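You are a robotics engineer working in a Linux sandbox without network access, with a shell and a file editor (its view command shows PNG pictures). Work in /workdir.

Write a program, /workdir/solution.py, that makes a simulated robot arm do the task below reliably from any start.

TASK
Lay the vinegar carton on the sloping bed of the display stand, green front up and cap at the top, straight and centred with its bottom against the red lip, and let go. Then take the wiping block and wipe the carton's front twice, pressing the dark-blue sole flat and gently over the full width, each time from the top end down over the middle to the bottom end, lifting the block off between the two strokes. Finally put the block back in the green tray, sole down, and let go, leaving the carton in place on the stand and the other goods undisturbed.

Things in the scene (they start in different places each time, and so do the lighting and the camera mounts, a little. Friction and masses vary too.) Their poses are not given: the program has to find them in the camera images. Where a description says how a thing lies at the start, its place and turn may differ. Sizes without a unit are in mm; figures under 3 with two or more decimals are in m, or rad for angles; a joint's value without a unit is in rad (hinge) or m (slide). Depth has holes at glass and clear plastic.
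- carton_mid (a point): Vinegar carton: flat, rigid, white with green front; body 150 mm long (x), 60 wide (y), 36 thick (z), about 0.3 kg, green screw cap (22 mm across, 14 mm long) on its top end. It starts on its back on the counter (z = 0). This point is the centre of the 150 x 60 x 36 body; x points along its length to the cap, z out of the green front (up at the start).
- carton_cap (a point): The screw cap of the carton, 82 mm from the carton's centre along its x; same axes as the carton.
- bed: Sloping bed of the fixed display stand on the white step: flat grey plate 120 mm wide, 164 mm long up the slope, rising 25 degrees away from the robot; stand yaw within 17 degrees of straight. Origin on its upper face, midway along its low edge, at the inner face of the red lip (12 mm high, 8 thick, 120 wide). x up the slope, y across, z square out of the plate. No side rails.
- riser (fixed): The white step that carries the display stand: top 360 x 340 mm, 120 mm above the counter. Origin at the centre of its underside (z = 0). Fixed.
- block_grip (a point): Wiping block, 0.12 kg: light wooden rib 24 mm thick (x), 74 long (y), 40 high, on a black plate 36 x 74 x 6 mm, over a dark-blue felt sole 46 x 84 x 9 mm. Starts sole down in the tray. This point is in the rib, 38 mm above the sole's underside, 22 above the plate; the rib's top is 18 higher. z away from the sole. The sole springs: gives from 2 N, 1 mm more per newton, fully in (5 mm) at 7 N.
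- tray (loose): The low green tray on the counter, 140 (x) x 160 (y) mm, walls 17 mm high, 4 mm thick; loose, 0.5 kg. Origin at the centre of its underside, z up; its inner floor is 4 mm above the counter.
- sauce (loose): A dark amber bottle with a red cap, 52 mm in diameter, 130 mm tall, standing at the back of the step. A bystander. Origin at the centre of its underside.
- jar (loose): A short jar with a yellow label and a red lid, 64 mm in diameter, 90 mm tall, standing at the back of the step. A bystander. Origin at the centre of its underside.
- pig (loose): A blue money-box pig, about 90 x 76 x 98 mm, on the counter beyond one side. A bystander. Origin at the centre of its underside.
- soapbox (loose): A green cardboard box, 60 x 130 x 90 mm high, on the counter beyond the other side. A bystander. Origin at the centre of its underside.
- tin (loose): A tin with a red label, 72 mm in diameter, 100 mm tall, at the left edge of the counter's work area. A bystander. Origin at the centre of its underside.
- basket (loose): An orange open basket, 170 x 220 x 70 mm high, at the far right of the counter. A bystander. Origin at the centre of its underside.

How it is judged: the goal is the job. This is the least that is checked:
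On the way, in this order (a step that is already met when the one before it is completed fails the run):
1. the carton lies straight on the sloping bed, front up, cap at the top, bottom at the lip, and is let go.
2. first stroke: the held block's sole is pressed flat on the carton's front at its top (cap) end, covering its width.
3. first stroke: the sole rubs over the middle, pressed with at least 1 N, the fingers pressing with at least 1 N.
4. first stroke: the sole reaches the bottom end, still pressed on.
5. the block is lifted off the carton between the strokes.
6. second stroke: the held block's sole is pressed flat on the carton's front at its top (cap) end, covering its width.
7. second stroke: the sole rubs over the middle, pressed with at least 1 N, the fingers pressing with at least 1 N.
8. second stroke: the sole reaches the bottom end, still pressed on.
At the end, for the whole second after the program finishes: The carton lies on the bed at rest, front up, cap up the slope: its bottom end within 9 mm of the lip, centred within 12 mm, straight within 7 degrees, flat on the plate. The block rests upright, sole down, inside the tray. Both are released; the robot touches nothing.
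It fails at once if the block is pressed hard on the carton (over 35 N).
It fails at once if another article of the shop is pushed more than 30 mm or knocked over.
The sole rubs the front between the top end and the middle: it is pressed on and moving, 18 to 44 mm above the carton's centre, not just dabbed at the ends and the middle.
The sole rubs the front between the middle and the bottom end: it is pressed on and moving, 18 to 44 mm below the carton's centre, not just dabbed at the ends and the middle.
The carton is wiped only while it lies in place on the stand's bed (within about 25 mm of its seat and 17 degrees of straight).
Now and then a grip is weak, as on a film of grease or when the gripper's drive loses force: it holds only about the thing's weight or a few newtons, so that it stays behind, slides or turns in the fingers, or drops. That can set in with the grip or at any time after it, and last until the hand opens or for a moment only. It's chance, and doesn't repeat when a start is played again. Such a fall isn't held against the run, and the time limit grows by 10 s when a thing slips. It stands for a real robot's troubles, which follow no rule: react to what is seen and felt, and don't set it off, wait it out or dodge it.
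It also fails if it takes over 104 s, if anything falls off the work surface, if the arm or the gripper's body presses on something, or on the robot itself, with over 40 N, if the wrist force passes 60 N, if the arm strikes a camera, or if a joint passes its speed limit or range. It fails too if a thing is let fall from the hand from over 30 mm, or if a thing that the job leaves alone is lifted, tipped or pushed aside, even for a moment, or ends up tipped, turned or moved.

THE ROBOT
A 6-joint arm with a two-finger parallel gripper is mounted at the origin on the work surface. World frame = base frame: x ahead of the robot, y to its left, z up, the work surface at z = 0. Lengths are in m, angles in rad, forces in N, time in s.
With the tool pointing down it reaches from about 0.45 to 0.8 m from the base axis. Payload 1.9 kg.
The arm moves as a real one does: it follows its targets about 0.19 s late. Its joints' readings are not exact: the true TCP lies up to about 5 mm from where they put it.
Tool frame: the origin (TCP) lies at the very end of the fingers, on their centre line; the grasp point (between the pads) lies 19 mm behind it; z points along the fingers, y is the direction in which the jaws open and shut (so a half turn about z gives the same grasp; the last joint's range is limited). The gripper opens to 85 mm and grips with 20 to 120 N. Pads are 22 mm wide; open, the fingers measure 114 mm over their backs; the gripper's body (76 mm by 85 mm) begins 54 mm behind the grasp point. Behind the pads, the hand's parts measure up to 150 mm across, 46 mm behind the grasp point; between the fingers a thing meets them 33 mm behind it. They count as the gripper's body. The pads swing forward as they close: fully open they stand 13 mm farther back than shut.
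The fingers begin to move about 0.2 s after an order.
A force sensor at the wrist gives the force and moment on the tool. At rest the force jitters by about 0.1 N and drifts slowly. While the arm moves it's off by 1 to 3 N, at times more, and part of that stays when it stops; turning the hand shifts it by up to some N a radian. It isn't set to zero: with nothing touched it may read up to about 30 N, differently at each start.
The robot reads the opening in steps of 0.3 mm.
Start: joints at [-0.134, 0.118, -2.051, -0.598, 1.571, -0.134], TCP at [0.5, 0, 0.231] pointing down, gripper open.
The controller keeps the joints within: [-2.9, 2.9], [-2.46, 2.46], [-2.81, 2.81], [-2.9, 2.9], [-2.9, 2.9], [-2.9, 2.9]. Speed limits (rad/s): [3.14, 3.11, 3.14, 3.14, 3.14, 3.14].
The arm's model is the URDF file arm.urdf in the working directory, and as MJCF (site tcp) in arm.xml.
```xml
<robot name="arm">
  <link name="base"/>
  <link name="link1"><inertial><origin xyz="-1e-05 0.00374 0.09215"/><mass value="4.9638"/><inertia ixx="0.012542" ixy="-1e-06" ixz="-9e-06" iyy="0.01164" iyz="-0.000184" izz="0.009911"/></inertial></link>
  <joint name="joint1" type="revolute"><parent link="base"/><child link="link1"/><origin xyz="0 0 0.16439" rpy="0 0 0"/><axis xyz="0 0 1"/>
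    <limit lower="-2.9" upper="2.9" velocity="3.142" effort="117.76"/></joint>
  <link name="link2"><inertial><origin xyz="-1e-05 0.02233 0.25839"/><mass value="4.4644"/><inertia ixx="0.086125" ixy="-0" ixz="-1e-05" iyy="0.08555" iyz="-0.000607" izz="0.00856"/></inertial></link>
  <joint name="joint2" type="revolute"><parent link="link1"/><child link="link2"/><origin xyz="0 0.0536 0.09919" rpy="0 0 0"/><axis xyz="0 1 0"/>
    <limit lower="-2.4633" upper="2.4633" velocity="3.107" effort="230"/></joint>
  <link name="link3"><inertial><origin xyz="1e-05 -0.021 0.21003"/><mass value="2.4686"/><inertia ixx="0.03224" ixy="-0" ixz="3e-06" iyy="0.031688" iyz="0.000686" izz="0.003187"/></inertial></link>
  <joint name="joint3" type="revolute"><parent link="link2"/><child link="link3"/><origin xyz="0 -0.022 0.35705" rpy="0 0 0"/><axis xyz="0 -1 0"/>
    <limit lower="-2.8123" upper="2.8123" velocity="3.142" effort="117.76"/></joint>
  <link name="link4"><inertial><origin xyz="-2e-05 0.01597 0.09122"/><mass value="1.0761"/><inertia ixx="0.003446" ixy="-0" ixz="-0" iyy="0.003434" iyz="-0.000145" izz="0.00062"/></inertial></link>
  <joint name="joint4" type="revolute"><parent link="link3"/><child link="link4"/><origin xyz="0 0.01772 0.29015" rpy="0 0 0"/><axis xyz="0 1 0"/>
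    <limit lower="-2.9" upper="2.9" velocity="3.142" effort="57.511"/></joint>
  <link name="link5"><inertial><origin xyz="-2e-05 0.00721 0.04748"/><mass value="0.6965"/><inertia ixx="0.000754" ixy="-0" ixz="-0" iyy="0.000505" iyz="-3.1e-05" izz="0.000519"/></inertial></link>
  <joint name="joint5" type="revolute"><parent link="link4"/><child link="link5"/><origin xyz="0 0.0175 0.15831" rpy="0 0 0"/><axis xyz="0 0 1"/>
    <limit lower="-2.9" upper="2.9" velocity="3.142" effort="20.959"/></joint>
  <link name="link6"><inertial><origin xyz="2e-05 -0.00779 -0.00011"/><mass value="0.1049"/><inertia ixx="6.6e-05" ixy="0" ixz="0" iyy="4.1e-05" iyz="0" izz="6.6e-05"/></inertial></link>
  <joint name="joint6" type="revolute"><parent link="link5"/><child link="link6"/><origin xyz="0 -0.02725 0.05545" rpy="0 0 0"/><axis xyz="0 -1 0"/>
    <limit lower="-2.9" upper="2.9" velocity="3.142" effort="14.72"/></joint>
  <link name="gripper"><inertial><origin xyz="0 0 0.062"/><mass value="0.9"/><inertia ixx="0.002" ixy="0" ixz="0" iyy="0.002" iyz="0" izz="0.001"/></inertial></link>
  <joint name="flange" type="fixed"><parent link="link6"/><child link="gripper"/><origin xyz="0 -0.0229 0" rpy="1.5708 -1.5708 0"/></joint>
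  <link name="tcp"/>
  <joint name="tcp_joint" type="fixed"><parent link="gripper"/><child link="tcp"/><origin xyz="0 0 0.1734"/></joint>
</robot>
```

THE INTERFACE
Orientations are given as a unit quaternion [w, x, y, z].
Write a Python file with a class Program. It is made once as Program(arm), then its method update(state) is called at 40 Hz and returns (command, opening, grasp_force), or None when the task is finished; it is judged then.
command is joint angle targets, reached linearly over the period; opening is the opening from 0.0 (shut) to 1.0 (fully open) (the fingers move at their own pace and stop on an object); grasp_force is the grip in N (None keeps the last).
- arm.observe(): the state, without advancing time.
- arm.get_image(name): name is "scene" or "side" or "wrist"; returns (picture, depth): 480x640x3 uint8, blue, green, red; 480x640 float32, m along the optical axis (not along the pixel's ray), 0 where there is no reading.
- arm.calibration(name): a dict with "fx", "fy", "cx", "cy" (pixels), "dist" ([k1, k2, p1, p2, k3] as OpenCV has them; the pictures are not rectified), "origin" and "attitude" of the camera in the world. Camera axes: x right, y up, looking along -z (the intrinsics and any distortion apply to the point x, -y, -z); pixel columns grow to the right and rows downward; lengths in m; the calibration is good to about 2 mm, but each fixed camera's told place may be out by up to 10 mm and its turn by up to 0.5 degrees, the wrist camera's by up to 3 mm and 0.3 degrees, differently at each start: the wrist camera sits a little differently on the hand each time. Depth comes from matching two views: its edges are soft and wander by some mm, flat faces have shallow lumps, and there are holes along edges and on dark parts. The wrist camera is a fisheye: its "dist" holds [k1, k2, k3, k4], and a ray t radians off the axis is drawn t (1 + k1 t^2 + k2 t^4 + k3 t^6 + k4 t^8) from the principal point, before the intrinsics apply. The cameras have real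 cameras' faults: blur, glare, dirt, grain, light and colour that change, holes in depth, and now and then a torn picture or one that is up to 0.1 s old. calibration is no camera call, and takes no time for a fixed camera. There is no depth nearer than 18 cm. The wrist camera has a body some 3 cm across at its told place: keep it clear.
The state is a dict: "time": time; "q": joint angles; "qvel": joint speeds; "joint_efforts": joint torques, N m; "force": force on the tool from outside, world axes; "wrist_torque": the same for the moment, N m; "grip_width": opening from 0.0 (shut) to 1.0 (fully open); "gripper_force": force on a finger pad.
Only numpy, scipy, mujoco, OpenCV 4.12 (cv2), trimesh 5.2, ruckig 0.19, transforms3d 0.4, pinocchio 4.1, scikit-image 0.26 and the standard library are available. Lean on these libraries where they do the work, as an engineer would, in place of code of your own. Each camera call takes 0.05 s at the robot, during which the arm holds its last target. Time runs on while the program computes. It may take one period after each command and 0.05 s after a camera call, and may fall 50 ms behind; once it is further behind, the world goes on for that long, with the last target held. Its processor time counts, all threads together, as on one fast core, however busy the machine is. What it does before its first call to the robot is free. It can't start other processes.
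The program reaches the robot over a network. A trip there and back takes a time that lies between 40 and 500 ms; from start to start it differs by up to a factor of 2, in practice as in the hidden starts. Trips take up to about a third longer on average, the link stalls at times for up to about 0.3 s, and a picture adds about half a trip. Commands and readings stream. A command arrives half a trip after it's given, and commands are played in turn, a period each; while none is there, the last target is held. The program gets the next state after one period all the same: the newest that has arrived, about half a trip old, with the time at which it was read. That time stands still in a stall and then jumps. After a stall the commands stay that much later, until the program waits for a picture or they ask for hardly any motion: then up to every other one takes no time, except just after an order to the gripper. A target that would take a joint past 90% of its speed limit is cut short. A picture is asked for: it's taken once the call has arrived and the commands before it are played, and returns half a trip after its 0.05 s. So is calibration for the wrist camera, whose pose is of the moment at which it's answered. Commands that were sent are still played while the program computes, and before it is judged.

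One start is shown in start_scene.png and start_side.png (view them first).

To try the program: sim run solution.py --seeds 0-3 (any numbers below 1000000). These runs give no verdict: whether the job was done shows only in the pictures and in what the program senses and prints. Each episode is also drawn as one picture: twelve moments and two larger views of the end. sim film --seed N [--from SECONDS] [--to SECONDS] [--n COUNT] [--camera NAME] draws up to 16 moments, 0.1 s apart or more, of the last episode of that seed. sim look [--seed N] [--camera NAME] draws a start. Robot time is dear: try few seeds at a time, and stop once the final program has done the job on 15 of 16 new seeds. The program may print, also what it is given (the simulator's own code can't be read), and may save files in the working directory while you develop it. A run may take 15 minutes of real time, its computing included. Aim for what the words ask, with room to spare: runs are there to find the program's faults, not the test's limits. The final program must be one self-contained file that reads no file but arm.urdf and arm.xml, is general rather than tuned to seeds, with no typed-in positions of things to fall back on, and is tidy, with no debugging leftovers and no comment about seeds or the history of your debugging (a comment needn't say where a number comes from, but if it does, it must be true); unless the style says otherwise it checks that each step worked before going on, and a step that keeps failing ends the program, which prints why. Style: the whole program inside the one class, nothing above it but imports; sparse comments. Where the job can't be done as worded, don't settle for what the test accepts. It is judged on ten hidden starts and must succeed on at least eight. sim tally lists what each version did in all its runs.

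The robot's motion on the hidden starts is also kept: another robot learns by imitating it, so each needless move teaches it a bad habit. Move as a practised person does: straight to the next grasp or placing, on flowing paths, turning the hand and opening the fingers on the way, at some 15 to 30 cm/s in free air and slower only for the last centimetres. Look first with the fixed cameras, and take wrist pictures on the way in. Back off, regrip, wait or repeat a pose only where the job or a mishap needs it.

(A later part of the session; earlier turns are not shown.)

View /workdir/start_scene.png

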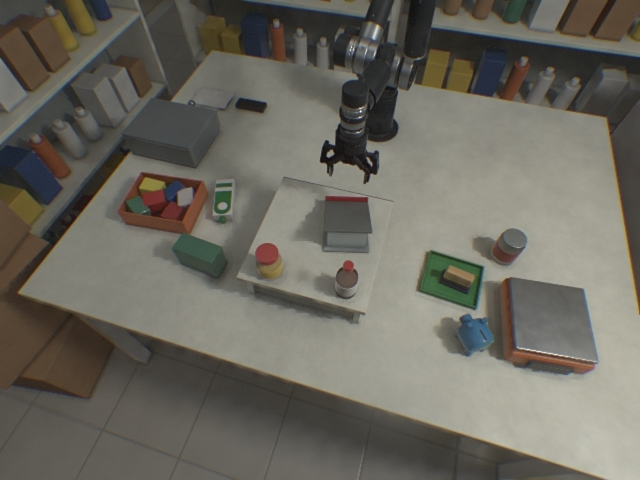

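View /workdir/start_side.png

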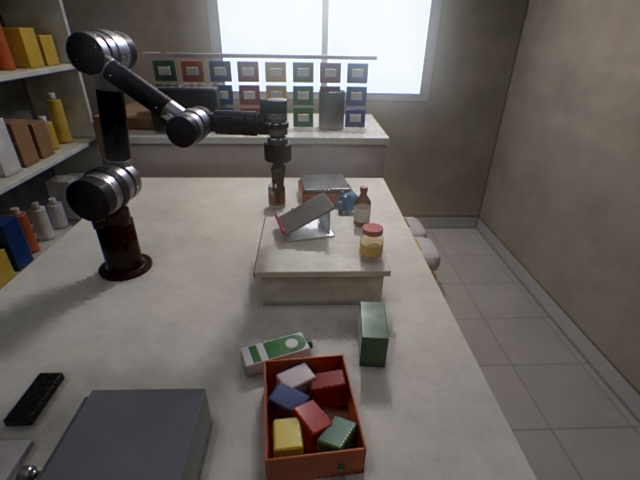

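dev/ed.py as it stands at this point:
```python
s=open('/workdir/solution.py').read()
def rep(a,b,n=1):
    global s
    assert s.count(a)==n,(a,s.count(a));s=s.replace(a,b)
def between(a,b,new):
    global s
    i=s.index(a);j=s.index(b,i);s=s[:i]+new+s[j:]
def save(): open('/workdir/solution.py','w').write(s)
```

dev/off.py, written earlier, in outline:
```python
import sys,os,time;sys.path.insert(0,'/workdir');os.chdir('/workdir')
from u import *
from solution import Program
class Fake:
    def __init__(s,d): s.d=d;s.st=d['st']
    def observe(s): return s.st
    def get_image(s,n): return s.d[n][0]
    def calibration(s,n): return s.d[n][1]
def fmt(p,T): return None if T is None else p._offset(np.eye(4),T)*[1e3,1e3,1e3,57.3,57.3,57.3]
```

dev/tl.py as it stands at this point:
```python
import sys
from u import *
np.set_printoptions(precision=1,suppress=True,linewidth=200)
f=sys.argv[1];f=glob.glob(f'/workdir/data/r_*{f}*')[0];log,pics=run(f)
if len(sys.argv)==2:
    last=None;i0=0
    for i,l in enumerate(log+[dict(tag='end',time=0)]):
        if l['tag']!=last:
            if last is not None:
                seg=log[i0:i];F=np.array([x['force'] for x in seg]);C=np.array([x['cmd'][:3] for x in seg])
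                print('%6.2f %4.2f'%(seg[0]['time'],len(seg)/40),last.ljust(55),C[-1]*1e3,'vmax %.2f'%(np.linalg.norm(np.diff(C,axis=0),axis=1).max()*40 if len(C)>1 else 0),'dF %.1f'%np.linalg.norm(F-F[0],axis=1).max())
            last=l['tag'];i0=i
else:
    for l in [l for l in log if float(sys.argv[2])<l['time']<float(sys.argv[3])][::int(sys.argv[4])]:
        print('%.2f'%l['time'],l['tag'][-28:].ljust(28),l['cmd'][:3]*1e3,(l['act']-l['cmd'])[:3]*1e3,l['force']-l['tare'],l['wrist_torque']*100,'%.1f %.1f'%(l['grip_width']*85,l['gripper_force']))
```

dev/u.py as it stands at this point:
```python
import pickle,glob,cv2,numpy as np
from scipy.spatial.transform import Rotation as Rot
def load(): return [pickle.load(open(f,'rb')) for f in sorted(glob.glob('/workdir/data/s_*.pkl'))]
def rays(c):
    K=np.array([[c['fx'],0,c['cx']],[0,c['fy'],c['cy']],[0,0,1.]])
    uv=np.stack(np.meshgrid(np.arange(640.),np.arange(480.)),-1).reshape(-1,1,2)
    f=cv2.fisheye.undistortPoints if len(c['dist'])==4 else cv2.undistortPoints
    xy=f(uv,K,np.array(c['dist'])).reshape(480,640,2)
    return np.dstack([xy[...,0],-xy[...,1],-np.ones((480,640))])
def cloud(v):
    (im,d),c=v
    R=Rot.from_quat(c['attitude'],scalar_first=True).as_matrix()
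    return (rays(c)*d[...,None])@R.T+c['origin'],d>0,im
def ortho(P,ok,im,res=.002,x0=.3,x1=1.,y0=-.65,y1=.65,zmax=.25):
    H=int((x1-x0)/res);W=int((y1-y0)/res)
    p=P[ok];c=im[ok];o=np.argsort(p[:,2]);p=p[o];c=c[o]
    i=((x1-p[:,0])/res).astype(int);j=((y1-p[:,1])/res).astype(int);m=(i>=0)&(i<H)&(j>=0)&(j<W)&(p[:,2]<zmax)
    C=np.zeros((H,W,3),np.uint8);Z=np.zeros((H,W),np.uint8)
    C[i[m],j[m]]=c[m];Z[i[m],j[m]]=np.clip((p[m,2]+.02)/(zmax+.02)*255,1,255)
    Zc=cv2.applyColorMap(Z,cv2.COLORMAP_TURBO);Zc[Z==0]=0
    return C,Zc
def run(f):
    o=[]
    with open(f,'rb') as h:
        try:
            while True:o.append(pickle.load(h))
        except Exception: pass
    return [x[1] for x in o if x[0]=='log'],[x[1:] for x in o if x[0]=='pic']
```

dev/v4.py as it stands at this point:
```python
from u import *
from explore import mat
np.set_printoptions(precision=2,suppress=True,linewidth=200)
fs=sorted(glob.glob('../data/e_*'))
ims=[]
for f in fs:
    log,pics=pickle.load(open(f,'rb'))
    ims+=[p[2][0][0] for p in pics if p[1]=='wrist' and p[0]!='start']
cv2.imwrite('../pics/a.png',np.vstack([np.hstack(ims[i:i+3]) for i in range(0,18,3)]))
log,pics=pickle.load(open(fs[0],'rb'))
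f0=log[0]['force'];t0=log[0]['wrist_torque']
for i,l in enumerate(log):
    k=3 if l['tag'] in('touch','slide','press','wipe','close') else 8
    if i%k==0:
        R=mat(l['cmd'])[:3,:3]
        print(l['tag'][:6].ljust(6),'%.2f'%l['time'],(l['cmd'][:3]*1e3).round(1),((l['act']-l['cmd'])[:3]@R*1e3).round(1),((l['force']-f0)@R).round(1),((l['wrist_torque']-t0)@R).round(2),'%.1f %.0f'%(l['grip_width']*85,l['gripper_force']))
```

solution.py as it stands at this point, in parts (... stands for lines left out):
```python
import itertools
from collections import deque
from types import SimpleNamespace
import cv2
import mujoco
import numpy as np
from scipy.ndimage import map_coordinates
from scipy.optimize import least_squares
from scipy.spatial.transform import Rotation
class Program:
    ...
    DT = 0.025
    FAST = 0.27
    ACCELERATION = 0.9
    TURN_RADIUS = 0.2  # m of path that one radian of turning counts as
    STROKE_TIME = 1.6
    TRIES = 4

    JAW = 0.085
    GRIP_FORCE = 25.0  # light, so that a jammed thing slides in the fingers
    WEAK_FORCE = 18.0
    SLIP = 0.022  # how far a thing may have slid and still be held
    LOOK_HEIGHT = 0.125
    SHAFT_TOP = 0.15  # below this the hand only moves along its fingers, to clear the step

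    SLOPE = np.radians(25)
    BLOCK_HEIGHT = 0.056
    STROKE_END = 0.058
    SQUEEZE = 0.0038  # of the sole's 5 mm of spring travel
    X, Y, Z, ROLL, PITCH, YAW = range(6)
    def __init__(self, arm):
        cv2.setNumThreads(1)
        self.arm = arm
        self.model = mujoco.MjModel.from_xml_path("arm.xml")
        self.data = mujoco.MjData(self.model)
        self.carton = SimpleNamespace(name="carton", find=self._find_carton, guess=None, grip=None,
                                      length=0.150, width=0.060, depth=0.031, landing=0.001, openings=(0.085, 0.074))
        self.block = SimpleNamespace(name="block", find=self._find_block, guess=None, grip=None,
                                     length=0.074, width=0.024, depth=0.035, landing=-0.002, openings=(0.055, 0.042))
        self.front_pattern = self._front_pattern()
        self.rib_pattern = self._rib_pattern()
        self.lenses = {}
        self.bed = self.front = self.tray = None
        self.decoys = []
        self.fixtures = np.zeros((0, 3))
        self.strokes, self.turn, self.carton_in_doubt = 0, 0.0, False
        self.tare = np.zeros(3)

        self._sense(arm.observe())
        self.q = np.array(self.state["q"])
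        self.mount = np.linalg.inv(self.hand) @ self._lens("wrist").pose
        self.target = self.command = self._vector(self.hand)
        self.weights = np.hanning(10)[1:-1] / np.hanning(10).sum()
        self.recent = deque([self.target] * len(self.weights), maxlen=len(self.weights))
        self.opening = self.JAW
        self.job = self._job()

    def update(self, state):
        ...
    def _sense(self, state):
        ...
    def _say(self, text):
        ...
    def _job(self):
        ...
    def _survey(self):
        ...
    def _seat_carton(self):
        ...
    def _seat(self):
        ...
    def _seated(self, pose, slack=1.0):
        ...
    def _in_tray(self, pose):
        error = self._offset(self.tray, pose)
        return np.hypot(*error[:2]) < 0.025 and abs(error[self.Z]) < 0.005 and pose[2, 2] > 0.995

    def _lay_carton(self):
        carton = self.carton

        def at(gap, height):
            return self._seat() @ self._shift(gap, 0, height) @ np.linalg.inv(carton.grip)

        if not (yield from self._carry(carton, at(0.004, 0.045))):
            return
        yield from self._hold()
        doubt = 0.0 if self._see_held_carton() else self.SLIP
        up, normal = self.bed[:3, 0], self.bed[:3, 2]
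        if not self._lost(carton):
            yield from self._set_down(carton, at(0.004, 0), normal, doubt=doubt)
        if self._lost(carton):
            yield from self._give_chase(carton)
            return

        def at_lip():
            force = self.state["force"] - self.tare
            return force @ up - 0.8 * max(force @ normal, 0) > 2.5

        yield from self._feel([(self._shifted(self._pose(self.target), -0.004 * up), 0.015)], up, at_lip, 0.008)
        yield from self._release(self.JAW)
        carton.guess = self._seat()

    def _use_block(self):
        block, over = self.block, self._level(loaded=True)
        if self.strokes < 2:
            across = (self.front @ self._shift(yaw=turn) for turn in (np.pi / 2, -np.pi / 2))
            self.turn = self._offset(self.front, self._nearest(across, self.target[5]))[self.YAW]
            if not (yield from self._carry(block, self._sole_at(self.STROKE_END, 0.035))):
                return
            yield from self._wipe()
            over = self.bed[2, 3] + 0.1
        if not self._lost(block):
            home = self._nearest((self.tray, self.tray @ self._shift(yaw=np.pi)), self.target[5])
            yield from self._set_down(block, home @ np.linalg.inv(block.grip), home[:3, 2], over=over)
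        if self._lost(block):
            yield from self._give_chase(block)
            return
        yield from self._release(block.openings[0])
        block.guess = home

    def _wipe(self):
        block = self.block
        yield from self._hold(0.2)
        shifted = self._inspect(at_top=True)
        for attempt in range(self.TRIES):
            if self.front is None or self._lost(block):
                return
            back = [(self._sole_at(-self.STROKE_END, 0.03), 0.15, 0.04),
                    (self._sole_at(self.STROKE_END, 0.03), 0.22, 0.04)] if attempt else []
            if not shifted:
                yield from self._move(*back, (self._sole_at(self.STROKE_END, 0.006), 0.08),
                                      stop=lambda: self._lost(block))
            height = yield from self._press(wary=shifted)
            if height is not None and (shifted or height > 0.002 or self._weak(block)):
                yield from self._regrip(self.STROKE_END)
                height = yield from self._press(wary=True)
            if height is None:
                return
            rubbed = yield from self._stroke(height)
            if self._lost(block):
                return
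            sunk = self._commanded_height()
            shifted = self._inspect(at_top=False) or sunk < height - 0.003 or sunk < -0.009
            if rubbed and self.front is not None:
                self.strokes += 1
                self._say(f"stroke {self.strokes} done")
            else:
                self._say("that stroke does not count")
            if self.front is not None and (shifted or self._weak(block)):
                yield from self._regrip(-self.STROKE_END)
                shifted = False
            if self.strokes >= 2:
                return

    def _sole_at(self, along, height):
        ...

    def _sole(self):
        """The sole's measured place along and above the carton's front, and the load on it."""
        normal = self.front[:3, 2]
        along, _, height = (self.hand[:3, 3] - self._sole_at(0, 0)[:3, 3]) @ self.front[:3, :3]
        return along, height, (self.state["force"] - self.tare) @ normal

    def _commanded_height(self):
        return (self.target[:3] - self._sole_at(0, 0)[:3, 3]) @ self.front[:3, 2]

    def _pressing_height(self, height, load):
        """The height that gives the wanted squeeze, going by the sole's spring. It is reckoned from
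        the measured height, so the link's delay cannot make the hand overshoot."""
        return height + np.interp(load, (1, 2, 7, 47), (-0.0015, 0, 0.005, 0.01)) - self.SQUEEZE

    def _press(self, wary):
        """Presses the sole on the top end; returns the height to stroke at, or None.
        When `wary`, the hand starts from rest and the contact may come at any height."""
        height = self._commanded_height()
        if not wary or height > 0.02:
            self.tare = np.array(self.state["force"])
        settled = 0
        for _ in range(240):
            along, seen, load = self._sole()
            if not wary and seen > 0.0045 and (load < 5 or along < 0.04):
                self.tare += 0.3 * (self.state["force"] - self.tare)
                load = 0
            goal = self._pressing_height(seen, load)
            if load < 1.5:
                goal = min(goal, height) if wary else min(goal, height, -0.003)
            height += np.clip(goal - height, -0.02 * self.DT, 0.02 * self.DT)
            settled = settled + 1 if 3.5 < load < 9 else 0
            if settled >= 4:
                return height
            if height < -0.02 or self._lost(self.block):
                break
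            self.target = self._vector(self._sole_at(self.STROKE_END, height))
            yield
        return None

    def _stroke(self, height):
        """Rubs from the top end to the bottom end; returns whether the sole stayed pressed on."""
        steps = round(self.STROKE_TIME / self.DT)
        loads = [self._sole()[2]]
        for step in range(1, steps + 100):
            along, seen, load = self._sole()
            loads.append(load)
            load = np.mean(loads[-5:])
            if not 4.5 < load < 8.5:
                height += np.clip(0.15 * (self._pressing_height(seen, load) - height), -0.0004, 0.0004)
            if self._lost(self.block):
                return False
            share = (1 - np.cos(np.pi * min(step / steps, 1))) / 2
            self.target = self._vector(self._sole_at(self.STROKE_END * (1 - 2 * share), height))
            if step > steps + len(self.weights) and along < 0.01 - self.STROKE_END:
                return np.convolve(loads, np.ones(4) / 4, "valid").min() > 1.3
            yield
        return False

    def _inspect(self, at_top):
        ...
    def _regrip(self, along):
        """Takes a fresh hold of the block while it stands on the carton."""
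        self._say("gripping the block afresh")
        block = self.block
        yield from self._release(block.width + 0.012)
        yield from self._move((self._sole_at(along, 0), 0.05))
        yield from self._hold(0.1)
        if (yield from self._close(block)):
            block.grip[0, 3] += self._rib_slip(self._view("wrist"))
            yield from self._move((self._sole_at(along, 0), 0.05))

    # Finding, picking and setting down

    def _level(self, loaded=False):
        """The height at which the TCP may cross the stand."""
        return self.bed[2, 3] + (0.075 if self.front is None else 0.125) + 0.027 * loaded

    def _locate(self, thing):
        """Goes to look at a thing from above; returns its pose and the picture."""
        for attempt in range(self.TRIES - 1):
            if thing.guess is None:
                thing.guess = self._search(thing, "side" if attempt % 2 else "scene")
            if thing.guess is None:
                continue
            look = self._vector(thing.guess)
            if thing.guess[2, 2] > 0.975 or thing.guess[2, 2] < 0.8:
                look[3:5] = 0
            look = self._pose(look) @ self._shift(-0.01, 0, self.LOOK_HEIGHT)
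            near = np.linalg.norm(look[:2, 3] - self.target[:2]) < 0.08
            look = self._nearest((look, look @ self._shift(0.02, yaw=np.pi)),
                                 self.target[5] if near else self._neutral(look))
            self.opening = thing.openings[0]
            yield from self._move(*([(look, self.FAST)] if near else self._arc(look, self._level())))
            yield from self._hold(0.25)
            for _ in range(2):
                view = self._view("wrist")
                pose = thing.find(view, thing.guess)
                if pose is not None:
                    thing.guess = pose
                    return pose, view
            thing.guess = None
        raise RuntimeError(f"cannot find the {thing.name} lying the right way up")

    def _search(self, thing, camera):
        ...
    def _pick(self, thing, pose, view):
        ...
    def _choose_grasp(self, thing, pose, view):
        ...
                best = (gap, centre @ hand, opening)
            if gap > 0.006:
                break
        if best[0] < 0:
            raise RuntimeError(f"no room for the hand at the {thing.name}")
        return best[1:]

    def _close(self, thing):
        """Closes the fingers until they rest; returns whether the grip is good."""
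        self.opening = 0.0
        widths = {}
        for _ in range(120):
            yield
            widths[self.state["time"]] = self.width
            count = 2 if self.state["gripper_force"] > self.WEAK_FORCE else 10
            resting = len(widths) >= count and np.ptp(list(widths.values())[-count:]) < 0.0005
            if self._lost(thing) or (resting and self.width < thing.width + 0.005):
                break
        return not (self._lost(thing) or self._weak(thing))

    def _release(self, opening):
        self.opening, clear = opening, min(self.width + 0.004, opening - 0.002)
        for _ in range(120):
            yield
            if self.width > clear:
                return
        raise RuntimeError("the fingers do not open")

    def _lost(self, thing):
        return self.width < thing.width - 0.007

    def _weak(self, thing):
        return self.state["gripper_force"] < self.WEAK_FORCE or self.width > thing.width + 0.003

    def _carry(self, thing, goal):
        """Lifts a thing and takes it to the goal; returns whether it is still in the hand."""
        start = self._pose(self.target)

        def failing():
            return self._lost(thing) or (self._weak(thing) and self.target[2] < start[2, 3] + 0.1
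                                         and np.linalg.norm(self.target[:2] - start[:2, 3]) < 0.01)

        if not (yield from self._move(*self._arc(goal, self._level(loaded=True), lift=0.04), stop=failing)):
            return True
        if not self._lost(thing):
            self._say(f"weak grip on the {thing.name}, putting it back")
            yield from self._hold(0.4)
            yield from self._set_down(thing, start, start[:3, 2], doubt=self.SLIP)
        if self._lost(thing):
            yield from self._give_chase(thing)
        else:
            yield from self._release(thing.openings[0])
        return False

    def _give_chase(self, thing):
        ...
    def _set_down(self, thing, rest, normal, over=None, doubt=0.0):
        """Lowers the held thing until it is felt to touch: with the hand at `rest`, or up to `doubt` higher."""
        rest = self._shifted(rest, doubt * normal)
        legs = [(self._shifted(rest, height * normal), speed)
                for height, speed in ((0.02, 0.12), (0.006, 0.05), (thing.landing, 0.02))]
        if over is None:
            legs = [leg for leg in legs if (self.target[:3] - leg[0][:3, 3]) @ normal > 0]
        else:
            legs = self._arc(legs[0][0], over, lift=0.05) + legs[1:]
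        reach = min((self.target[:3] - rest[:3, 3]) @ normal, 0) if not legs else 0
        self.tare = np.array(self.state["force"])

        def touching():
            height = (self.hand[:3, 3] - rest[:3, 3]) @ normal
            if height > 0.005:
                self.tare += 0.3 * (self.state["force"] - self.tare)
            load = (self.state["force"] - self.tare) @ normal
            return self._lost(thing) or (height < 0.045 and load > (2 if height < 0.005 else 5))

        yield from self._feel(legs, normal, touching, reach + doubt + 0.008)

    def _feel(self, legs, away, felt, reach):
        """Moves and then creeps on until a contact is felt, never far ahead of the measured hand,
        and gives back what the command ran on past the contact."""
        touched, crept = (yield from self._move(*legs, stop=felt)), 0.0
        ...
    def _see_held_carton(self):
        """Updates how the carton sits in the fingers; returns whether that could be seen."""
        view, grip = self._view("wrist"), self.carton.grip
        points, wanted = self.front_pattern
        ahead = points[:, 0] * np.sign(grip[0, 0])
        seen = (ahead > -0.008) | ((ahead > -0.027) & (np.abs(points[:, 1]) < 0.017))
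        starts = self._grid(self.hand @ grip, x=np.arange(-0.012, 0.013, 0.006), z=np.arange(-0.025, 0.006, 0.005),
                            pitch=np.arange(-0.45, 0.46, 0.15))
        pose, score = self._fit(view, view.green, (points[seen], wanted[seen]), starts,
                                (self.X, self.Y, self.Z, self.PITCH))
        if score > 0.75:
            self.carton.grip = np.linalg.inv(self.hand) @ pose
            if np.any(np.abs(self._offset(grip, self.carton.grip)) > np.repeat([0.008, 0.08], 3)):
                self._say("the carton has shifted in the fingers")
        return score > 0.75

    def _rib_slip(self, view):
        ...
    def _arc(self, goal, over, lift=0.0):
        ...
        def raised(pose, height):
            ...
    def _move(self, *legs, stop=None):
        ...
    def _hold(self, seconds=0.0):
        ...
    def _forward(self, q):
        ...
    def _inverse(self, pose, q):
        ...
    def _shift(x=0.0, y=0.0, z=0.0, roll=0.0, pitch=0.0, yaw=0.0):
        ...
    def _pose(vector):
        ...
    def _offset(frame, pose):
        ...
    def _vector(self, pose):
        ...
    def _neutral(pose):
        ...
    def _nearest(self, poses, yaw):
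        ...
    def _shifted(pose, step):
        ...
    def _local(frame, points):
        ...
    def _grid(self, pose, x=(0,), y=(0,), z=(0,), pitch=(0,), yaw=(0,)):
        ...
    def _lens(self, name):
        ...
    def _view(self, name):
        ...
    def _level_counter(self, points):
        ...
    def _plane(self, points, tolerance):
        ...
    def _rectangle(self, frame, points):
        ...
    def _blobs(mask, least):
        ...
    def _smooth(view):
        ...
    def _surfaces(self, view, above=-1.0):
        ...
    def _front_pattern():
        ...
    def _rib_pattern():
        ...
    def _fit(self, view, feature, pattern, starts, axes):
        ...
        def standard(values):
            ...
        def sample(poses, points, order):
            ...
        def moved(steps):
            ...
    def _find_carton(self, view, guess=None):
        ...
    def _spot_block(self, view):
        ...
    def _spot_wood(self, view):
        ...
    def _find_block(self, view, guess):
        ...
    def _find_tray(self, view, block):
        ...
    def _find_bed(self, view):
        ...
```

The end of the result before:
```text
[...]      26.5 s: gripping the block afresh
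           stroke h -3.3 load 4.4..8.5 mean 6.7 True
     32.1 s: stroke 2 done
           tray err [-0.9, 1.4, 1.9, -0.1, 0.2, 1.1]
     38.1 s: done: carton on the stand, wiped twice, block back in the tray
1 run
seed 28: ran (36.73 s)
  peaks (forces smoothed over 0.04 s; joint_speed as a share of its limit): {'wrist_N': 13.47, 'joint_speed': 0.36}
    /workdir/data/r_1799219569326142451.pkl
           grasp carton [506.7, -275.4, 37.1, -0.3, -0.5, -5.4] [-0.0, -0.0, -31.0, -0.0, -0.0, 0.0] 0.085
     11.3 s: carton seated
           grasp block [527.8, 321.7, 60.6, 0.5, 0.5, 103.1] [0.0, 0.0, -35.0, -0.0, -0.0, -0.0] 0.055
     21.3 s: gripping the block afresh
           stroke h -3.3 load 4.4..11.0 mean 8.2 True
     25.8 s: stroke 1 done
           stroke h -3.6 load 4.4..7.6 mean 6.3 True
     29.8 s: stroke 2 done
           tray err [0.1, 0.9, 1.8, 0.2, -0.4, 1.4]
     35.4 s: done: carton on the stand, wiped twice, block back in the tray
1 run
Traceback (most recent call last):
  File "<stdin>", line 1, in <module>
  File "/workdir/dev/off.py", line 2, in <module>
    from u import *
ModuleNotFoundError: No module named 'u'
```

```bash
cd /workdir/dev; python - <<'E'
from ed import *
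rep('''        if not (yield from self._carry(carton, at(0.004, 0.045), self.bed[2, 3] + 0.1)):''','''        if not (yield from self._carry(carton, at(0.004, 0.045))):''')
rep("        self._see_held_carton()\n","        doubt = 0.0 if self._see_held_carton() else self.SLIP\n")
rep("self._set_down(carton, at(0.004, 0), normal)","self._set_down(carton, at(0.004, 0), normal, doubt=doubt)")
rep("doubt=0.022)","doubt=self.SLIP)")
rep("    LOOK_HEIGHT =","    SLIP = 0.022  # how far a thing may have slid and still be held\n    LOOK_HEIGHT =")
rep('"""Updates how the carton sits in the fingers."""','"""Updates how the carton sits in the fingers; returns whether that could be seen."""')
rep('''                self._say("the carton has shifted in the fingers")
''','''                self._say("the carton has shifted in the fingers")
        return score > 0.75
''')
rep("self._sole_at(self.STROKE_END, 0.035), self.bed[2, 3] + 0.155))","self._sole_at(self.STROKE_END, 0.035)))")
rep('''        block = self.block
        if self.strokes < 2:
''','''        block, over = self.block, self._level(loaded=True)
        if self.strokes < 2:
''')
rep('''            yield from self._wipe()
''','''            yield from self._wipe()
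            over = self.bed[2, 3] + 0.1
''')
rep("over=self._level())","over=over)")
rep('''    def _level(self):
        return self.bed[2, 3] + 0.1
''','''    def _level(self, loaded=False):
        """The height at which the TCP may cross the stand."""
        return self.bed[2, 3] + (0.075 if self.front is None else 0.125) + 0.027 * loaded
''')
rep("self._level() - 0.02","self._level()")
rep("def _carry(self, thing, goal, over):","def _carry(self, thing, goal):");rep("self._arc(goal, over, lift=0.04)","self._arc(goal, self._level(loaded=True), lift=0.04)")
rep("np.hypot(*error[:2]) < 0.02 and","np.hypot(*error[:2]) < 0.025 and")
rep("height > 0.001 or","height > 0.002 or")
between("    def _close(","    def _lost(",'''    def _close(self, thing):
        """Closes the fingers until they rest; returns whether the grip is good."""
        self.opening = 0.0
        widths = {}
        for _ in range(120):
            yield
            widths[self.state["time"]] = self.width
            count = 2 if self.state["gripper_force"] > self.WEAK_FORCE else 10
            resting = len(widths) >= count and np.ptp(list(widths.values())[-count:]) < 0.0005
            if self._lost(thing) or (resting and self.width < thing.width + 0.005):
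                break
        return not (self._lost(thing) or self._weak(thing))

    def _release(self, opening):
        self.opening, clear = opening, min(self.width + 0.004, opening - 0.002)
        for _ in range(120):
            yield
            if self.width > clear:
                return
        raise RuntimeError("the fingers do not open")

''')
rep("range(1, steps + 60)","range(1, steps + 100)")
rep('''            shifted = self._inspect(at_top=False)
''','''            sunk = self._commanded_height()
            shifted = self._inspect(at_top=False) or sunk < height - 0.003 or sunk < -0.009
''')
rep("        height = (self.target[:3] - self._sole_at(0, 0)[:3, 3]) @ self.front[:3, 2]\n","        height = self._commanded_height()\n")
rep('''    def _pressing_height(''','''    def _commanded_height(self):
        return (self.target[:3] - self._sole_at(0, 0)[:3, 3]) @ self.front[:3, 2]

    def _pressing_height(''')
save()
E
cat > v10.py <<'E'
from off import *
for f in sorted(glob.glob('data/old/r_*'))[-9:]+sorted(glob.glob('data/r_*')):
    log,pics=run(f);o=[]
    for i in range(1,len(log)):
        if '_stroke' in log[i]['tag'] and '_stroke' not in log[i-1]['tag']: a=i
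        if '_stroke' in log[i-1]['tag'] and '_stroke' not in log[i]['tag']:
            n=Program._pose(log[a]['cmd'])[:3,2];o.append((log[i-1]['cmd'][:3]-log[a]['cmd'][:3])@n*1e3)
    print(np.array(o),end=' ')
E
python v10.py; echo; python tl.py 9327873197 25 30 5 | cut -c1-130;  python - <<'E'
from u import *
log,pics=run(glob.glob(f'../data/r_*9327873197*')[0]);cv2.imwrite('../pics/a.png',np.hstack([cv2.normalize(p[1][0][:,100:480],None,0,255,cv2.NORM_MINMAX) for p in pics[-5:]]))
E
```

View /workdir/pics/a.png

```text
[ 0.  -0.2] [0.2 0.4] [0.2 0. ] [ 0.1 -0.5] [-0.2 -0.2] [-3.9  0.1] [-0.2  0.1] [0.8 0.9] [0.6 0.2] [0.3 0.4] [0.2 0. ] [-0.2  0.4] [0.3 0.2] 
25.18 _use_block/_wipe/_move       [635.8 -85.  295.7] [-0.1 -1.9  1.9] [-0.9 -6.6  1.6] [ 4.6 37.5 -7.3] 23.5 21.5
25.31 _use_block/_wipe/_move       [637.4 -84.9 292.3] [-1.7 -1.   4.6] [-1.1 -6.8  2. ] [ 4.7 37.2 -6.2] 23.5 21.5
25.43 _use_block/_wipe/_move       [641.6 -84.7 283.6] [-5.7 -0.7 12.7] [-1.1 -6.6  1.8] [ 4.2 37.  -6. ] 23.5 21.5
25.56 _use_block/_wipe/_move       [645.8 -84.5 274.7] [-8.9 -0.6 19.6] [-1.5 -6.2  2.2] [ 3.8 35.6 -6.8] 23.5 21.5
25.67 _use_block/_wipe/_press      [648.2 -84.4 269.5] [-9.2 -0.4 18.6] [ 0.1 -0.4  0.1] [ 3.7 37.4 -7.5] 23.5 21.5
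25.80 _use_block/_wipe/_press      [649.2 -84.4 267.5] [-7.   0.1  9.6] [-0.2  0.1 -0.2] [ 5.1 38.7 -6.3] 23.5 21.5
25.93 _use_block/_wipe/_press      [650.3 -84.5 265.2] [-4.6  0.3  5.1] [ 0.2 -0.2  0. ] [ 3.6 36.8 -6.7] 23.5 21.5
26.04 _use_block/_wipe/_press      [651.3 -84.6 263. ] [-3.5  0.3  5.2] [ 0.2 -0.   0.1] [ 3.6 36.4 -6.4] 23.5 21.5
26.18 _use_block/_wipe/_press      [652.1 -84.6 261.4] [-2.6  0.2  5.1] [0.2 0.2 0.7] [ 4.2 37.2 -5.2] 23.5 21.5
26.29 _use_block/_wipe/_press      [652.3 -84.6 261. ] [-1.7  0.1  3.6] [0.3 0.3 0.5] [ 4.3 36.6 -6.8] 23.5 21.5
26.43 _use_block/_wipe/_press      [653.2 -84.7 259.1] [-1.6  0.1  3.2] [0.4 0.5 0.5] [ 4.2 36.7 -6.7] 23.5 21.5
26.56 _use_block/_wipe/_press      [653.5 -84.7 258.4] [-1.4  0.   3.4] [-2.3  0.4  2.5] [ 7.5 62.3 -6.7] 23.5 21.9
26.68 _use_block/_wipe/_press      [653.1 -84.7 259.2] [-0.3 -0.1  1.4] [-1.7  0.2  2.9] [ 5.3 56.9 -7.2] 23.5 22.7
26.80 _use_block/_wipe/_press      [653.7 -84.7 258. ] [-0.2 -0.   1.2] [-0.9  0.2  3.4] [ 4.5 27.  -7.1] 23.5 24.0
26.93 _use_block/_wipe/_press      [654.1 -84.7 257. ] [-0.7 -0.   2.2] [-0.8  0.3  3.3] [ 3.9 30.8 -7.2] 23.5 21.8
27.06 _use_block/_wipe/_press      [654.2 -84.7 256.9] [-0.6 -0.   2. ] [-0.6  0.5  3.8] [ 4.9 22.2 -6.4] 23.5 21.6
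27.18 _use_block/_wipe/_press      [654.4 -84.7 256.5] [-0.5 -0.1  1.5] [-0.3  0.1  3.3] [ 3.9 15.4 -6.9] 23.5 21.6
27.31 _use_block/_wipe/_press      [655.  -84.8 255.3] [-0.9 -0.1  1.8] [-0.3 -0.2  3.3] [-2.4 16.3 -9.3] 23.5 21.6
27.43 _use_block/_wipe/_press      [655.3 -84.8 254.5] [-1.   0.1  2.2] [-0.5 -0.1  2.9] [ -0.9  25.1 -10.2] 23.5 21.6
27.54 _use_block/_wipe/_press      [655.6 -84.8 253.9] [-0.9  0.2  2. ] [-0.4  0.2  3.3] [ 3.5 23.  -9.4] 23.5 21.6
27.68 _use_block/_wipe/_stroke     [655.9 -84.8 253.4] [-0.7  0.2  1.5] [-1.3  0.7  3.9] [ 9.8 30.2 -6. ] 23.5 21.7
27.81 _use_block/_wipe/_stroke     [655.3 -84.8 253.1] [0.2 0.1 1.2] [-1.9  0.8  4.5] [14.2 42.6 -2.7] 23.5 21.7
27.93 _use_block/_wipe/_stroke     [652.3 -84.6 251.5] [ 3.5 -0.   2.2] [-2.4  1.2  4.7] [17.8 46.8 -1.1] 23.5 21.7
28.06 _use_block/_wipe/_stroke     [646.2 -84.3 248.7] [ 9.7 -0.4  5.1] [-3.8  0.6  3.9] [11.5 79.2 -4.9] 23.5 21.6
28.18 _use_block/_wipe/_stroke     [637.7 -83.9 244.6] [17.6 -0.7  9.3] [-0.  -0.1  6.1] [-2.6  4.2 -8.8] 23.5 21.4
28.30 _use_block/_wipe/_stroke     [627.  -83.3 239.6] [23.6  0.   9.9] [-0.6 -0.3  7.3] [ -7.2 -10.   -9.9] 23.5 22.2
28.43 _use_block/_wipe/_stroke     [615.  -82.7 233.9] [28.  1. 12.] [-0.4  1.3  7. ] [ -1.1 -10.8  -5.9] 23.5 21.6
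28.56 _use_block/_wipe/_stroke     [602.3 -82.  227.9] [31.2  0.9 13.6] [-0.9  0.2  8.3] [  3.8 -11.7  -5. ] 23.5 21.7
28.68 _use_block/_wipe/_stroke     [589.6 -81.4 221.9] [33.5  0.6 14.6] [-0.4  1.1  7.9] [  2.4 -12.2  -5.5] 23.5 21.6
28.80 _use_block/_wipe/_stroke     [577.8 -80.8 216.3] [33.1  0.6 14.4] [0.7 0.5 7.3] [  2.6 -11.   -5. ] 23.5 21.6
28.93 _use_block/_wipe/_stroke     [567.6 -80.3 211.4] [30.   0.7 12.9] [-1.2  0.1  8.2] [  2.4 -12.1  -5.4] 23.5 21.6
29.05 _use_block/_wipe/_stroke     [559.5 -79.8 207.6] [26.7  0.8 11.4] [-1.3  0.3  7.7] [  2.  -13.1  -6.4] 23.5 21.6
29.18 _use_block/_wipe/_stroke     [554.  -79.6 205. ] [21.   1.   8.7] [-0.6  0.5  7.3] [  1.6 -13.6  -4.9] 23.5 21.6
29.30 _use_block/_wipe/_stroke     [551.5 -79.4 203.8] [14.2  1.3  5.4] [-0.9  0.2  7. ] [  2.3 -13.9  -5.8] 23.5 21.6
29.43 _use_block/_wipe/_stroke     [551.2 -79.4 203.7] [7.1 1.7 2.1] [-0.3  0.2  6.4] [  1.9 -14.1  -6. ] 23.5 21.5
29.76 _use_block/_wipe/_move       [550.9 -79.4 204.2] [ 1.4  1.9 -0.9] [-0.6  0.4  6.7] [  1.8 -10.2  -5.8] 23.5 21.5
29.89 _use_block/_wipe/_move       [547.8 -79.2 212.2] [ 4.3  1.8 -8.9] [-0.4  0.1  7. ] [ 2.  -9.7 -5.9] 23.5 21.5
```

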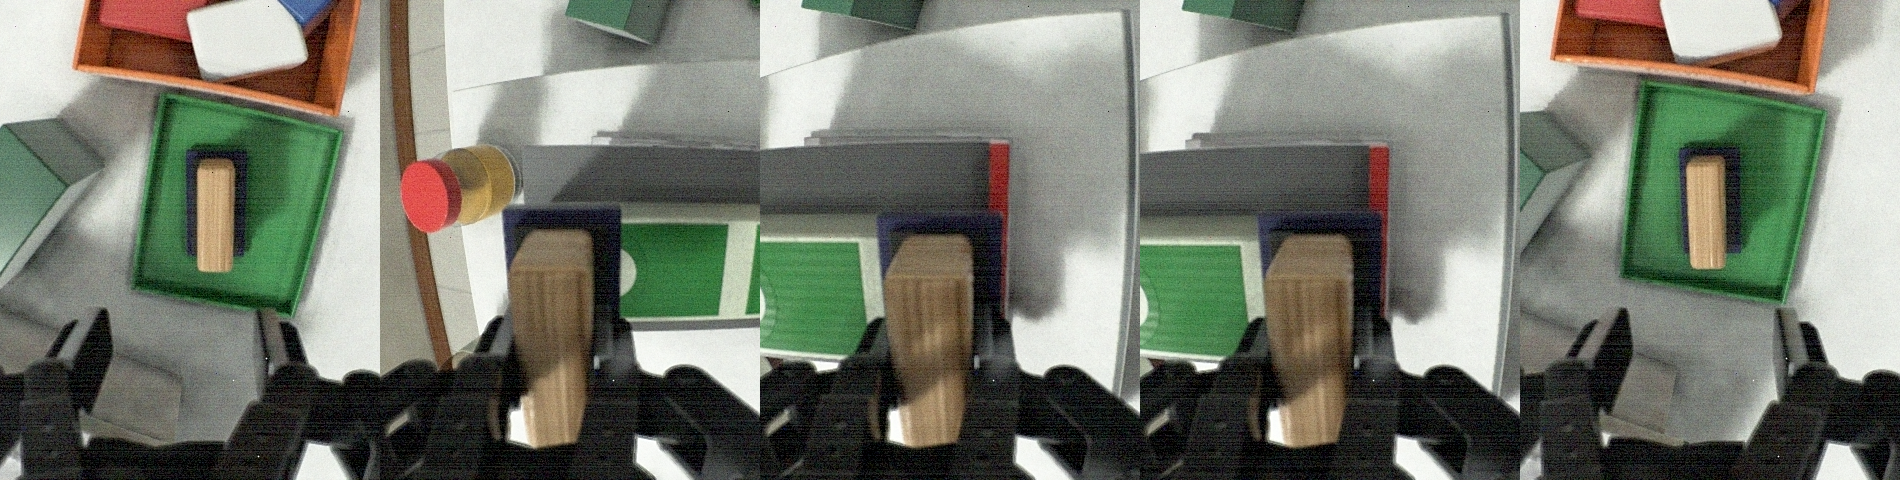

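```bash
cd /workdir/dev; python - <<'E'
from ed import *
rep("GRIP_FORCE = 25.0  # light, so that a jammed thing slides in the fingers","GRIP_FORCE = 40.0");rep("WEAK_FORCE = 18.0","WEAK_FORCE = 33.0")
rep('''        self.carton = SimpleNamespace(name''','''        # depth: of the TCP below the thing's top; landing: the height at which setting down turns to creeping
        self.carton = SimpleNamespace(name''')
rep('''            sunk = self._commanded_height()
            shifted = self._inspect(at_top=False) or sunk < height - 0.003 or sunk < -0.009
''','''            pushed_up = self._commanded_height() < max(height - 0.003, -0.009)
            shifted = self._inspect(at_top=False) or pushed_up
''')
rep("        reach = min((self.target[:3] - rest[:3, 3]) @ normal, 0) if not legs else 0\n","        reach = doubt + 0.008 + min((self.target[:3] - rest[:3, 3]) @ normal, 0)\n")
rep("touching, reach + doubt + 0.008)","touching, reach)")
save()
E
cd ..; awk 'length>120' solution.py; python -m pyflakes solution.py 2>&1 | head; sed -n 1,85p solution.py; sed -n '/def _carry/,/def _see_held/p' solution.py; sim run solution.py --seeds 200-207
```

```text
import itertools
from collections import deque
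from types import SimpleNamespace

import cv2
import mujoco
import numpy as np
from scipy.ndimage import map_coordinates
from scipy.optimize import least_squares
from scipy.spatial.transform import Rotation


class Program:
    """Lays the carton on the stand, wipes it twice and puts the block back.

    Poses are 4x4 matrices with z up. The hand's is at the TCP with x towards the wrist camera,
    the carton's at the centre of its front with x towards the cap, and the block's at the centre
    of the rib's top with x along the rib. Steps are generators that yield once per period.
    """

    DT = 0.025
    FAST = 0.27
    ACCELERATION = 0.9
    TURN_RADIUS = 0.2  # m of path that one radian of turning counts as
    STROKE_TIME = 1.6
    TRIES = 4

    JAW = 0.085
    GRIP_FORCE = 40.0
    WEAK_FORCE = 33.0
    SLIP = 0.022  # how far a thing may have slid and still be held
    LOOK_HEIGHT = 0.125
    SHAFT_TOP = 0.15  # below this the hand only moves along its fingers, to clear the step

    SLOPE = np.radians(25)
    BLOCK_HEIGHT = 0.056
    STROKE_END = 0.058
    SQUEEZE = 0.0038  # of the sole's 5 mm of spring travel

    X, Y, Z, ROLL, PITCH, YAW = range(6)

    def __init__(self, arm):
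        cv2.setNumThreads(1)
        self.arm = arm
        self.model = mujoco.MjModel.from_xml_path("arm.xml")
        self.data = mujoco.MjData(self.model)
        # depth: of the TCP below the thing's top; landing: the height at which setting down turns to creeping
        self.carton = SimpleNamespace(name="carton", find=self._find_carton, guess=None, grip=None,
                                      length=0.150, width=0.060, depth=0.031, landing=0.001, openings=(0.085, 0.074))
        self.block = SimpleNamespace(name="block", find=self._find_block, guess=None, grip=None,
                                     length=0.074, width=0.024, depth=0.035, landing=-0.002, openings=(0.055, 0.042))
        self.front_pattern = self._front_pattern()
        self.rib_pattern = self._rib_pattern()
        self.lenses = {}
        self.bed = self.front = self.tray = None
        self.decoys = []
        self.fixtures = np.zeros((0, 3))
        self.strokes, self.turn, self.carton_in_doubt = 0, 0.0, False
        self.tare = np.zeros(3)

        self._sense(arm.observe())
        self.q = np.array(self.state["q"])
        self.mount = np.linalg.inv(self.hand) @ self._lens("wrist").pose
        self.target = self.command = self._vector(self.hand)
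        self.weights = np.hanning(10)[1:-1] / np.hanning(10).sum()
        self.recent = deque([self.target] * len(self.weights), maxlen=len(self.weights))
        self.opening = self.JAW
        self.job = self._job()

    def update(self, state):
        self._sense(state)
        try:
            next(self.job)
        except StopIteration:
            return None
        except RuntimeError as reason:
            self._say(f"giving up: {reason}")
            return None
        self.recent.append(self.target)
        self.command = self.weights @ np.array(self.recent)
        self.q = self._inverse(self._pose(self.command), self.q)
        return self.q, self.opening / self.JAW, self.GRIP_FORCE

    def _sense(self, state):
        self.state = state
    def _carry(self, thing, goal):
        """Lifts a thing and takes it to the goal; returns whether it is still in the hand."""
        start = self._pose(self.target)

        def failing():
            return self._lost(thing) or (self._weak(thing) and self.target[2] < start[2, 3] + 0.1
                                         and np.linalg.norm(self.target[:2] - start[:2, 3]) < 0.01)

        if not (yield from self._move(*self._arc(goal, self._level(loaded=True), lift=0.04), stop=failing)):
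            return True
        if not self._lost(thing):
            self._say(f"weak grip on the {thing.name}, putting it back")
            yield from self._hold(0.4)
            yield from self._set_down(thing, start, start[:3, 2], doubt=self.SLIP)
        if self._lost(thing):
            yield from self._give_chase(thing)
        else:
            yield from self._release(thing.openings[0])
        return False

    def _give_chase(self, thing):
        """Opens the empty hand and decides where to look for what it lost."""
        self._say(f"the {thing.name} slipped out")
        places = [thing.guess, self._seat()] if thing is self.carton else [thing.guess, self.tray]
        if thing is self.block and np.linalg.norm(self.hand[:2, 3] - self._seat()[:2, 3]) < 0.1:
            places.append(self._seat() @ self._shift(z=self.BLOCK_HEIGHT, yaw=np.pi / 2))
            self.carton_in_doubt = True
        thing.guess = next((pose for pose in places if np.linalg.norm(self.hand[:2, 3] - pose[:2, 3]) < 0.08), None)
        self.opening = thing.openings[0]
        yield from self._hold(0.4)

    def _set_down(self, thing, rest, normal, over=None, doubt=0.0):
        """Lowers the held thing until it is felt to touch: with the hand at `rest`, or up to `doubt` higher."""
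        rest = self._shifted(rest, doubt * normal)
        legs = [(self._shifted(rest, height * normal), speed)
                for height, speed in ((0.02, 0.12), (0.006, 0.05), (thing.landing, 0.02))]
        if over is None:
            legs = [leg for leg in legs if (self.target[:3] - leg[0][:3, 3]) @ normal > 0]
        else:
            legs = self._arc(legs[0][0], over, lift=0.05) + legs[1:]
        reach = doubt + 0.008 + min((self.target[:3] - rest[:3, 3]) @ normal, 0)
        self.tare = np.array(self.state["force"])

        def touching():
            height = (self.hand[:3, 3] - rest[:3, 3]) @ normal
            if height > 0.005:
                self.tare += 0.3 * (self.state["force"] - self.tare)
            load = (self.state["force"] - self.tare) @ normal
            return self._lost(thing) or (height < 0.045 and load > (2 if height < 0.005 else 5))

        yield from self._feel(legs, normal, touching, reach)

    def _feel(self, legs, away, felt, reach):
        """Moves and then creeps on until a contact is felt, never far ahead of the measured hand,
        and gives back what the command ran on past the contact."""
        touched, crept = (yield from self._move(*legs, stop=felt)), 0.0
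        while not touched and crept < reach:
            lead = (self.hand[:3, 3] - self.target[:3]) @ away
            step = self.DT * (0.012 if lead < 0.002 else 0.002)
            self.target, crept = self.target - np.r_[step * away, 0, 0, 0], crept + step
            yield
            touched = felt()
        if touched and np.linalg.norm(self.hand[:3, 3] - self.command[:3]) < 0.025:
            self.recent.extend([self.command] * len(self.weights))
            overrun = (self.hand[:3, 3] - self.command[:3]) @ away
            self.target = self.command + np.r_[max(overrun, 0) * away, 0, 0, 0]

    def _see_held_carton(self):
seed 200: ran (34.08 s, 0.39 s of it while the program computed)
  peaks (forces smoothed over 0.04 s; joint_speed as a share of its limit): {'wrist_N': 12.83, 'joint_speed': 0.28}
  printed:
     12.1 s: carton seated
     23.6 s: stroke 1 done
     27.6 s: stroke 2 done
     32.7 s: done: carton on the stand, wiped twice, block back in the tray
seed 201: ran (36.18 s, 0.44 s of it while the program computed)
  peaks (forces smoothed over 0.04 s; joint_speed as a share of its limit): {'wrist_N': 10.91, 'joint_speed': 0.34}
  printed:
     13.2 s: carton seated
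     25.2 s: stroke 1 done
     29.4 s: stroke 2 done
     34.8 s: done: carton on the stand, wiped twice, block back in the tray
seed 202: ran (33.86 s, 0.11 s of it while the program computed)
  peaks (forces smoothed over 0.04 s; joint_speed as a share of its limit): {'wrist_N': 13.74, 'joint_speed': 0.41}
  printed:
     12.5 s: carton seated
     23.7 s: stroke 1 done
     27.7 s: stroke 2 done
     32.5 s: done: carton on the stand, wiped twice, block back in the tray
seed 203: ran (37.32 s, 0.53 s of it while the program computed)
  peaks (forces smoothed over 0.04 s; joint_speed as a share of its limit): {'wrist_N': 12.01, 'joint_speed': 0.37}
  printed:
     12.8 s: carton seated
     25.7 s: stroke 1 done
     30.3 s: stroke 2 done
     35.9 s: done: carton on the stand, wiped twice, block back in the tray
seed 204: ran (34.29 s, 0.25 s of it while the program computed)
  peaks (forces smoothed over 0.04 s; joint_speed as a share of its limit): {'wrist_N': 15.04, 'joint_speed': 0.37}
  printed:
     13.2 s: carton seated
     24.3 s: stroke 1 done
     28.1 s: stroke 2 done
     33.0 s: done: carton on the stand, wiped twice, block back in the tray
seed 205: ran (40.05 s, 0.05 s of it while the program computed)
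  peaks (forces smoothed over 0.04 s; joint_speed as a share of its limit): {'wrist_N': 14.35, 'joint_speed': 0.34}
  printed:
      5.1 s: weak grip on the carton, putting it back
      5.7 s: the carton slipped out
     17.8 s: carton seated
     29.3 s: stroke 1 done
     33.3 s: stroke 2 done
     38.7 s: done: carton on the stand, wiped twice, block back in the tray
seed 206: ran (36.03 s, 0.45 s of it while the program computed)
  peaks (forces smoothed over 0.04 s; joint_speed as a share of its limit): {'wrist_N': 10.96, 'joint_speed': 0.3}
  printed:
     12.8 s: carton seated
     25.0 s: stroke 1 done
     29.1 s: stroke 2 done
     34.6 s: giving up: no room for the hand at the block
seed 207: ran (39.37 s, 0.15 s of it while the program computed)
  peaks (forces smoothed over 0.04 s; joint_speed as a share of its limit): {'wrist_N': 14.71, 'joint_speed': 0.32}
  printed:
      5.3 s: weak grip on the carton, putting it back
      5.9 s: the carton slipped out
     17.6 s: carton seated
     28.7 s: stroke 1 done
     32.8 s: stroke 2 done
     38.0 s: done: carton on the stand, wiped twice, block back in the tray
seed 200 drawn, picture: /workdir/pics/film_80_200.png
seed 201 drawn, picture: /workdir/pics/film_80_201.png
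seed 202 drawn, picture: /workdir/pics/film_80_202.png
seed 203 drawn, picture: /workdir/pics/film_80_203.png
seed 204 drawn, picture: /workdir/pics/film_80_204.png
seed 205 drawn, picture: /workdir/pics/film_80_205.png
seed 206 drawn, picture: /workdir/pics/film_80_206.png
seed 207 drawn, picture: /workdir/pics/film_80_207.png
8 run
```

View /workdir/pics/film_80_206.png

```bash
cd /workdir; sim film --seed 206 --from 30 --to 35 --n 12 --camera wrist; mv data/r_* data/old; sim run dev/logged.py --seeds 206
```

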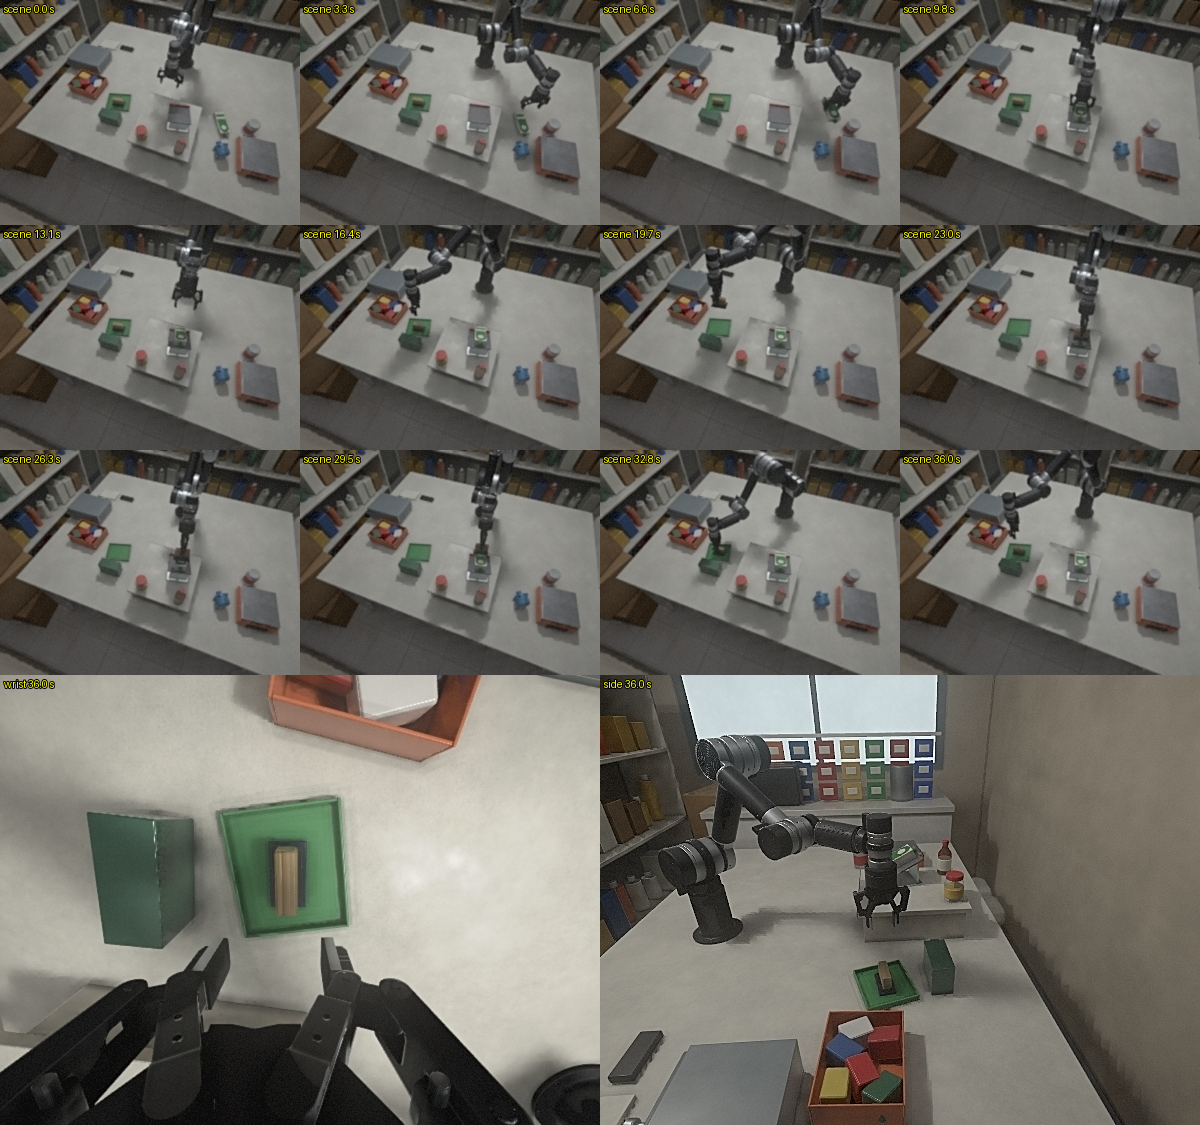

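```text
picture: /workdir/pics/part_0_206.png
seed 206: ran (36.28 s, 0.11 s of it while the program computed)
  peaks (forces smoothed over 0.04 s; joint_speed as a share of its limit): {'wrist_N': 13.15, 'joint_speed': 0.29}
  printed:
    /workdir/data/r_1799219791070400612.pkl
           grasp carton [493.5, 372.9, 38.3, 0.2, -0.2, 23.8] [0.0, 0.0, -31.0, 0.0, 0.0, 0.0] 0.085
           seat err [-0.8, 0.3, 0.4, -0.1, -0.1, 0.1]
     12.8 s: carton seated
           grasp block [582.9, -319.3, 62.1, 0.2, -0.7, 99.9] [-0.0, -0.0, -35.0, 0.0, 0.0, 180.0] 0.055
           seat err [-0.3, -1.9, 0.5, -0.1, -0.1, -0.1]
           stroke h -4.0 load 4.3..6.7 mean 5.7 True
           seat err [-2.2, -1.9, 0.4, -0.1, -0.1, 0.4]
     25.2 s: stroke 1 done
           stroke h -3.7 load 4.3..6.6 mean 5.7 True
           seat err [-3.0, -2.1, 0.4, -0.1, -0.1, 0.6]
     29.4 s: stroke 2 done
           tray err [0.1, -0.9, 1.5, -0.3, 0.1, -1.3]
     34.9 s: done: carton on the stand, wiped twice, block back in the tray
seed 206 drawn, picture: /workdir/pics/film_81_206.png
1 run
```

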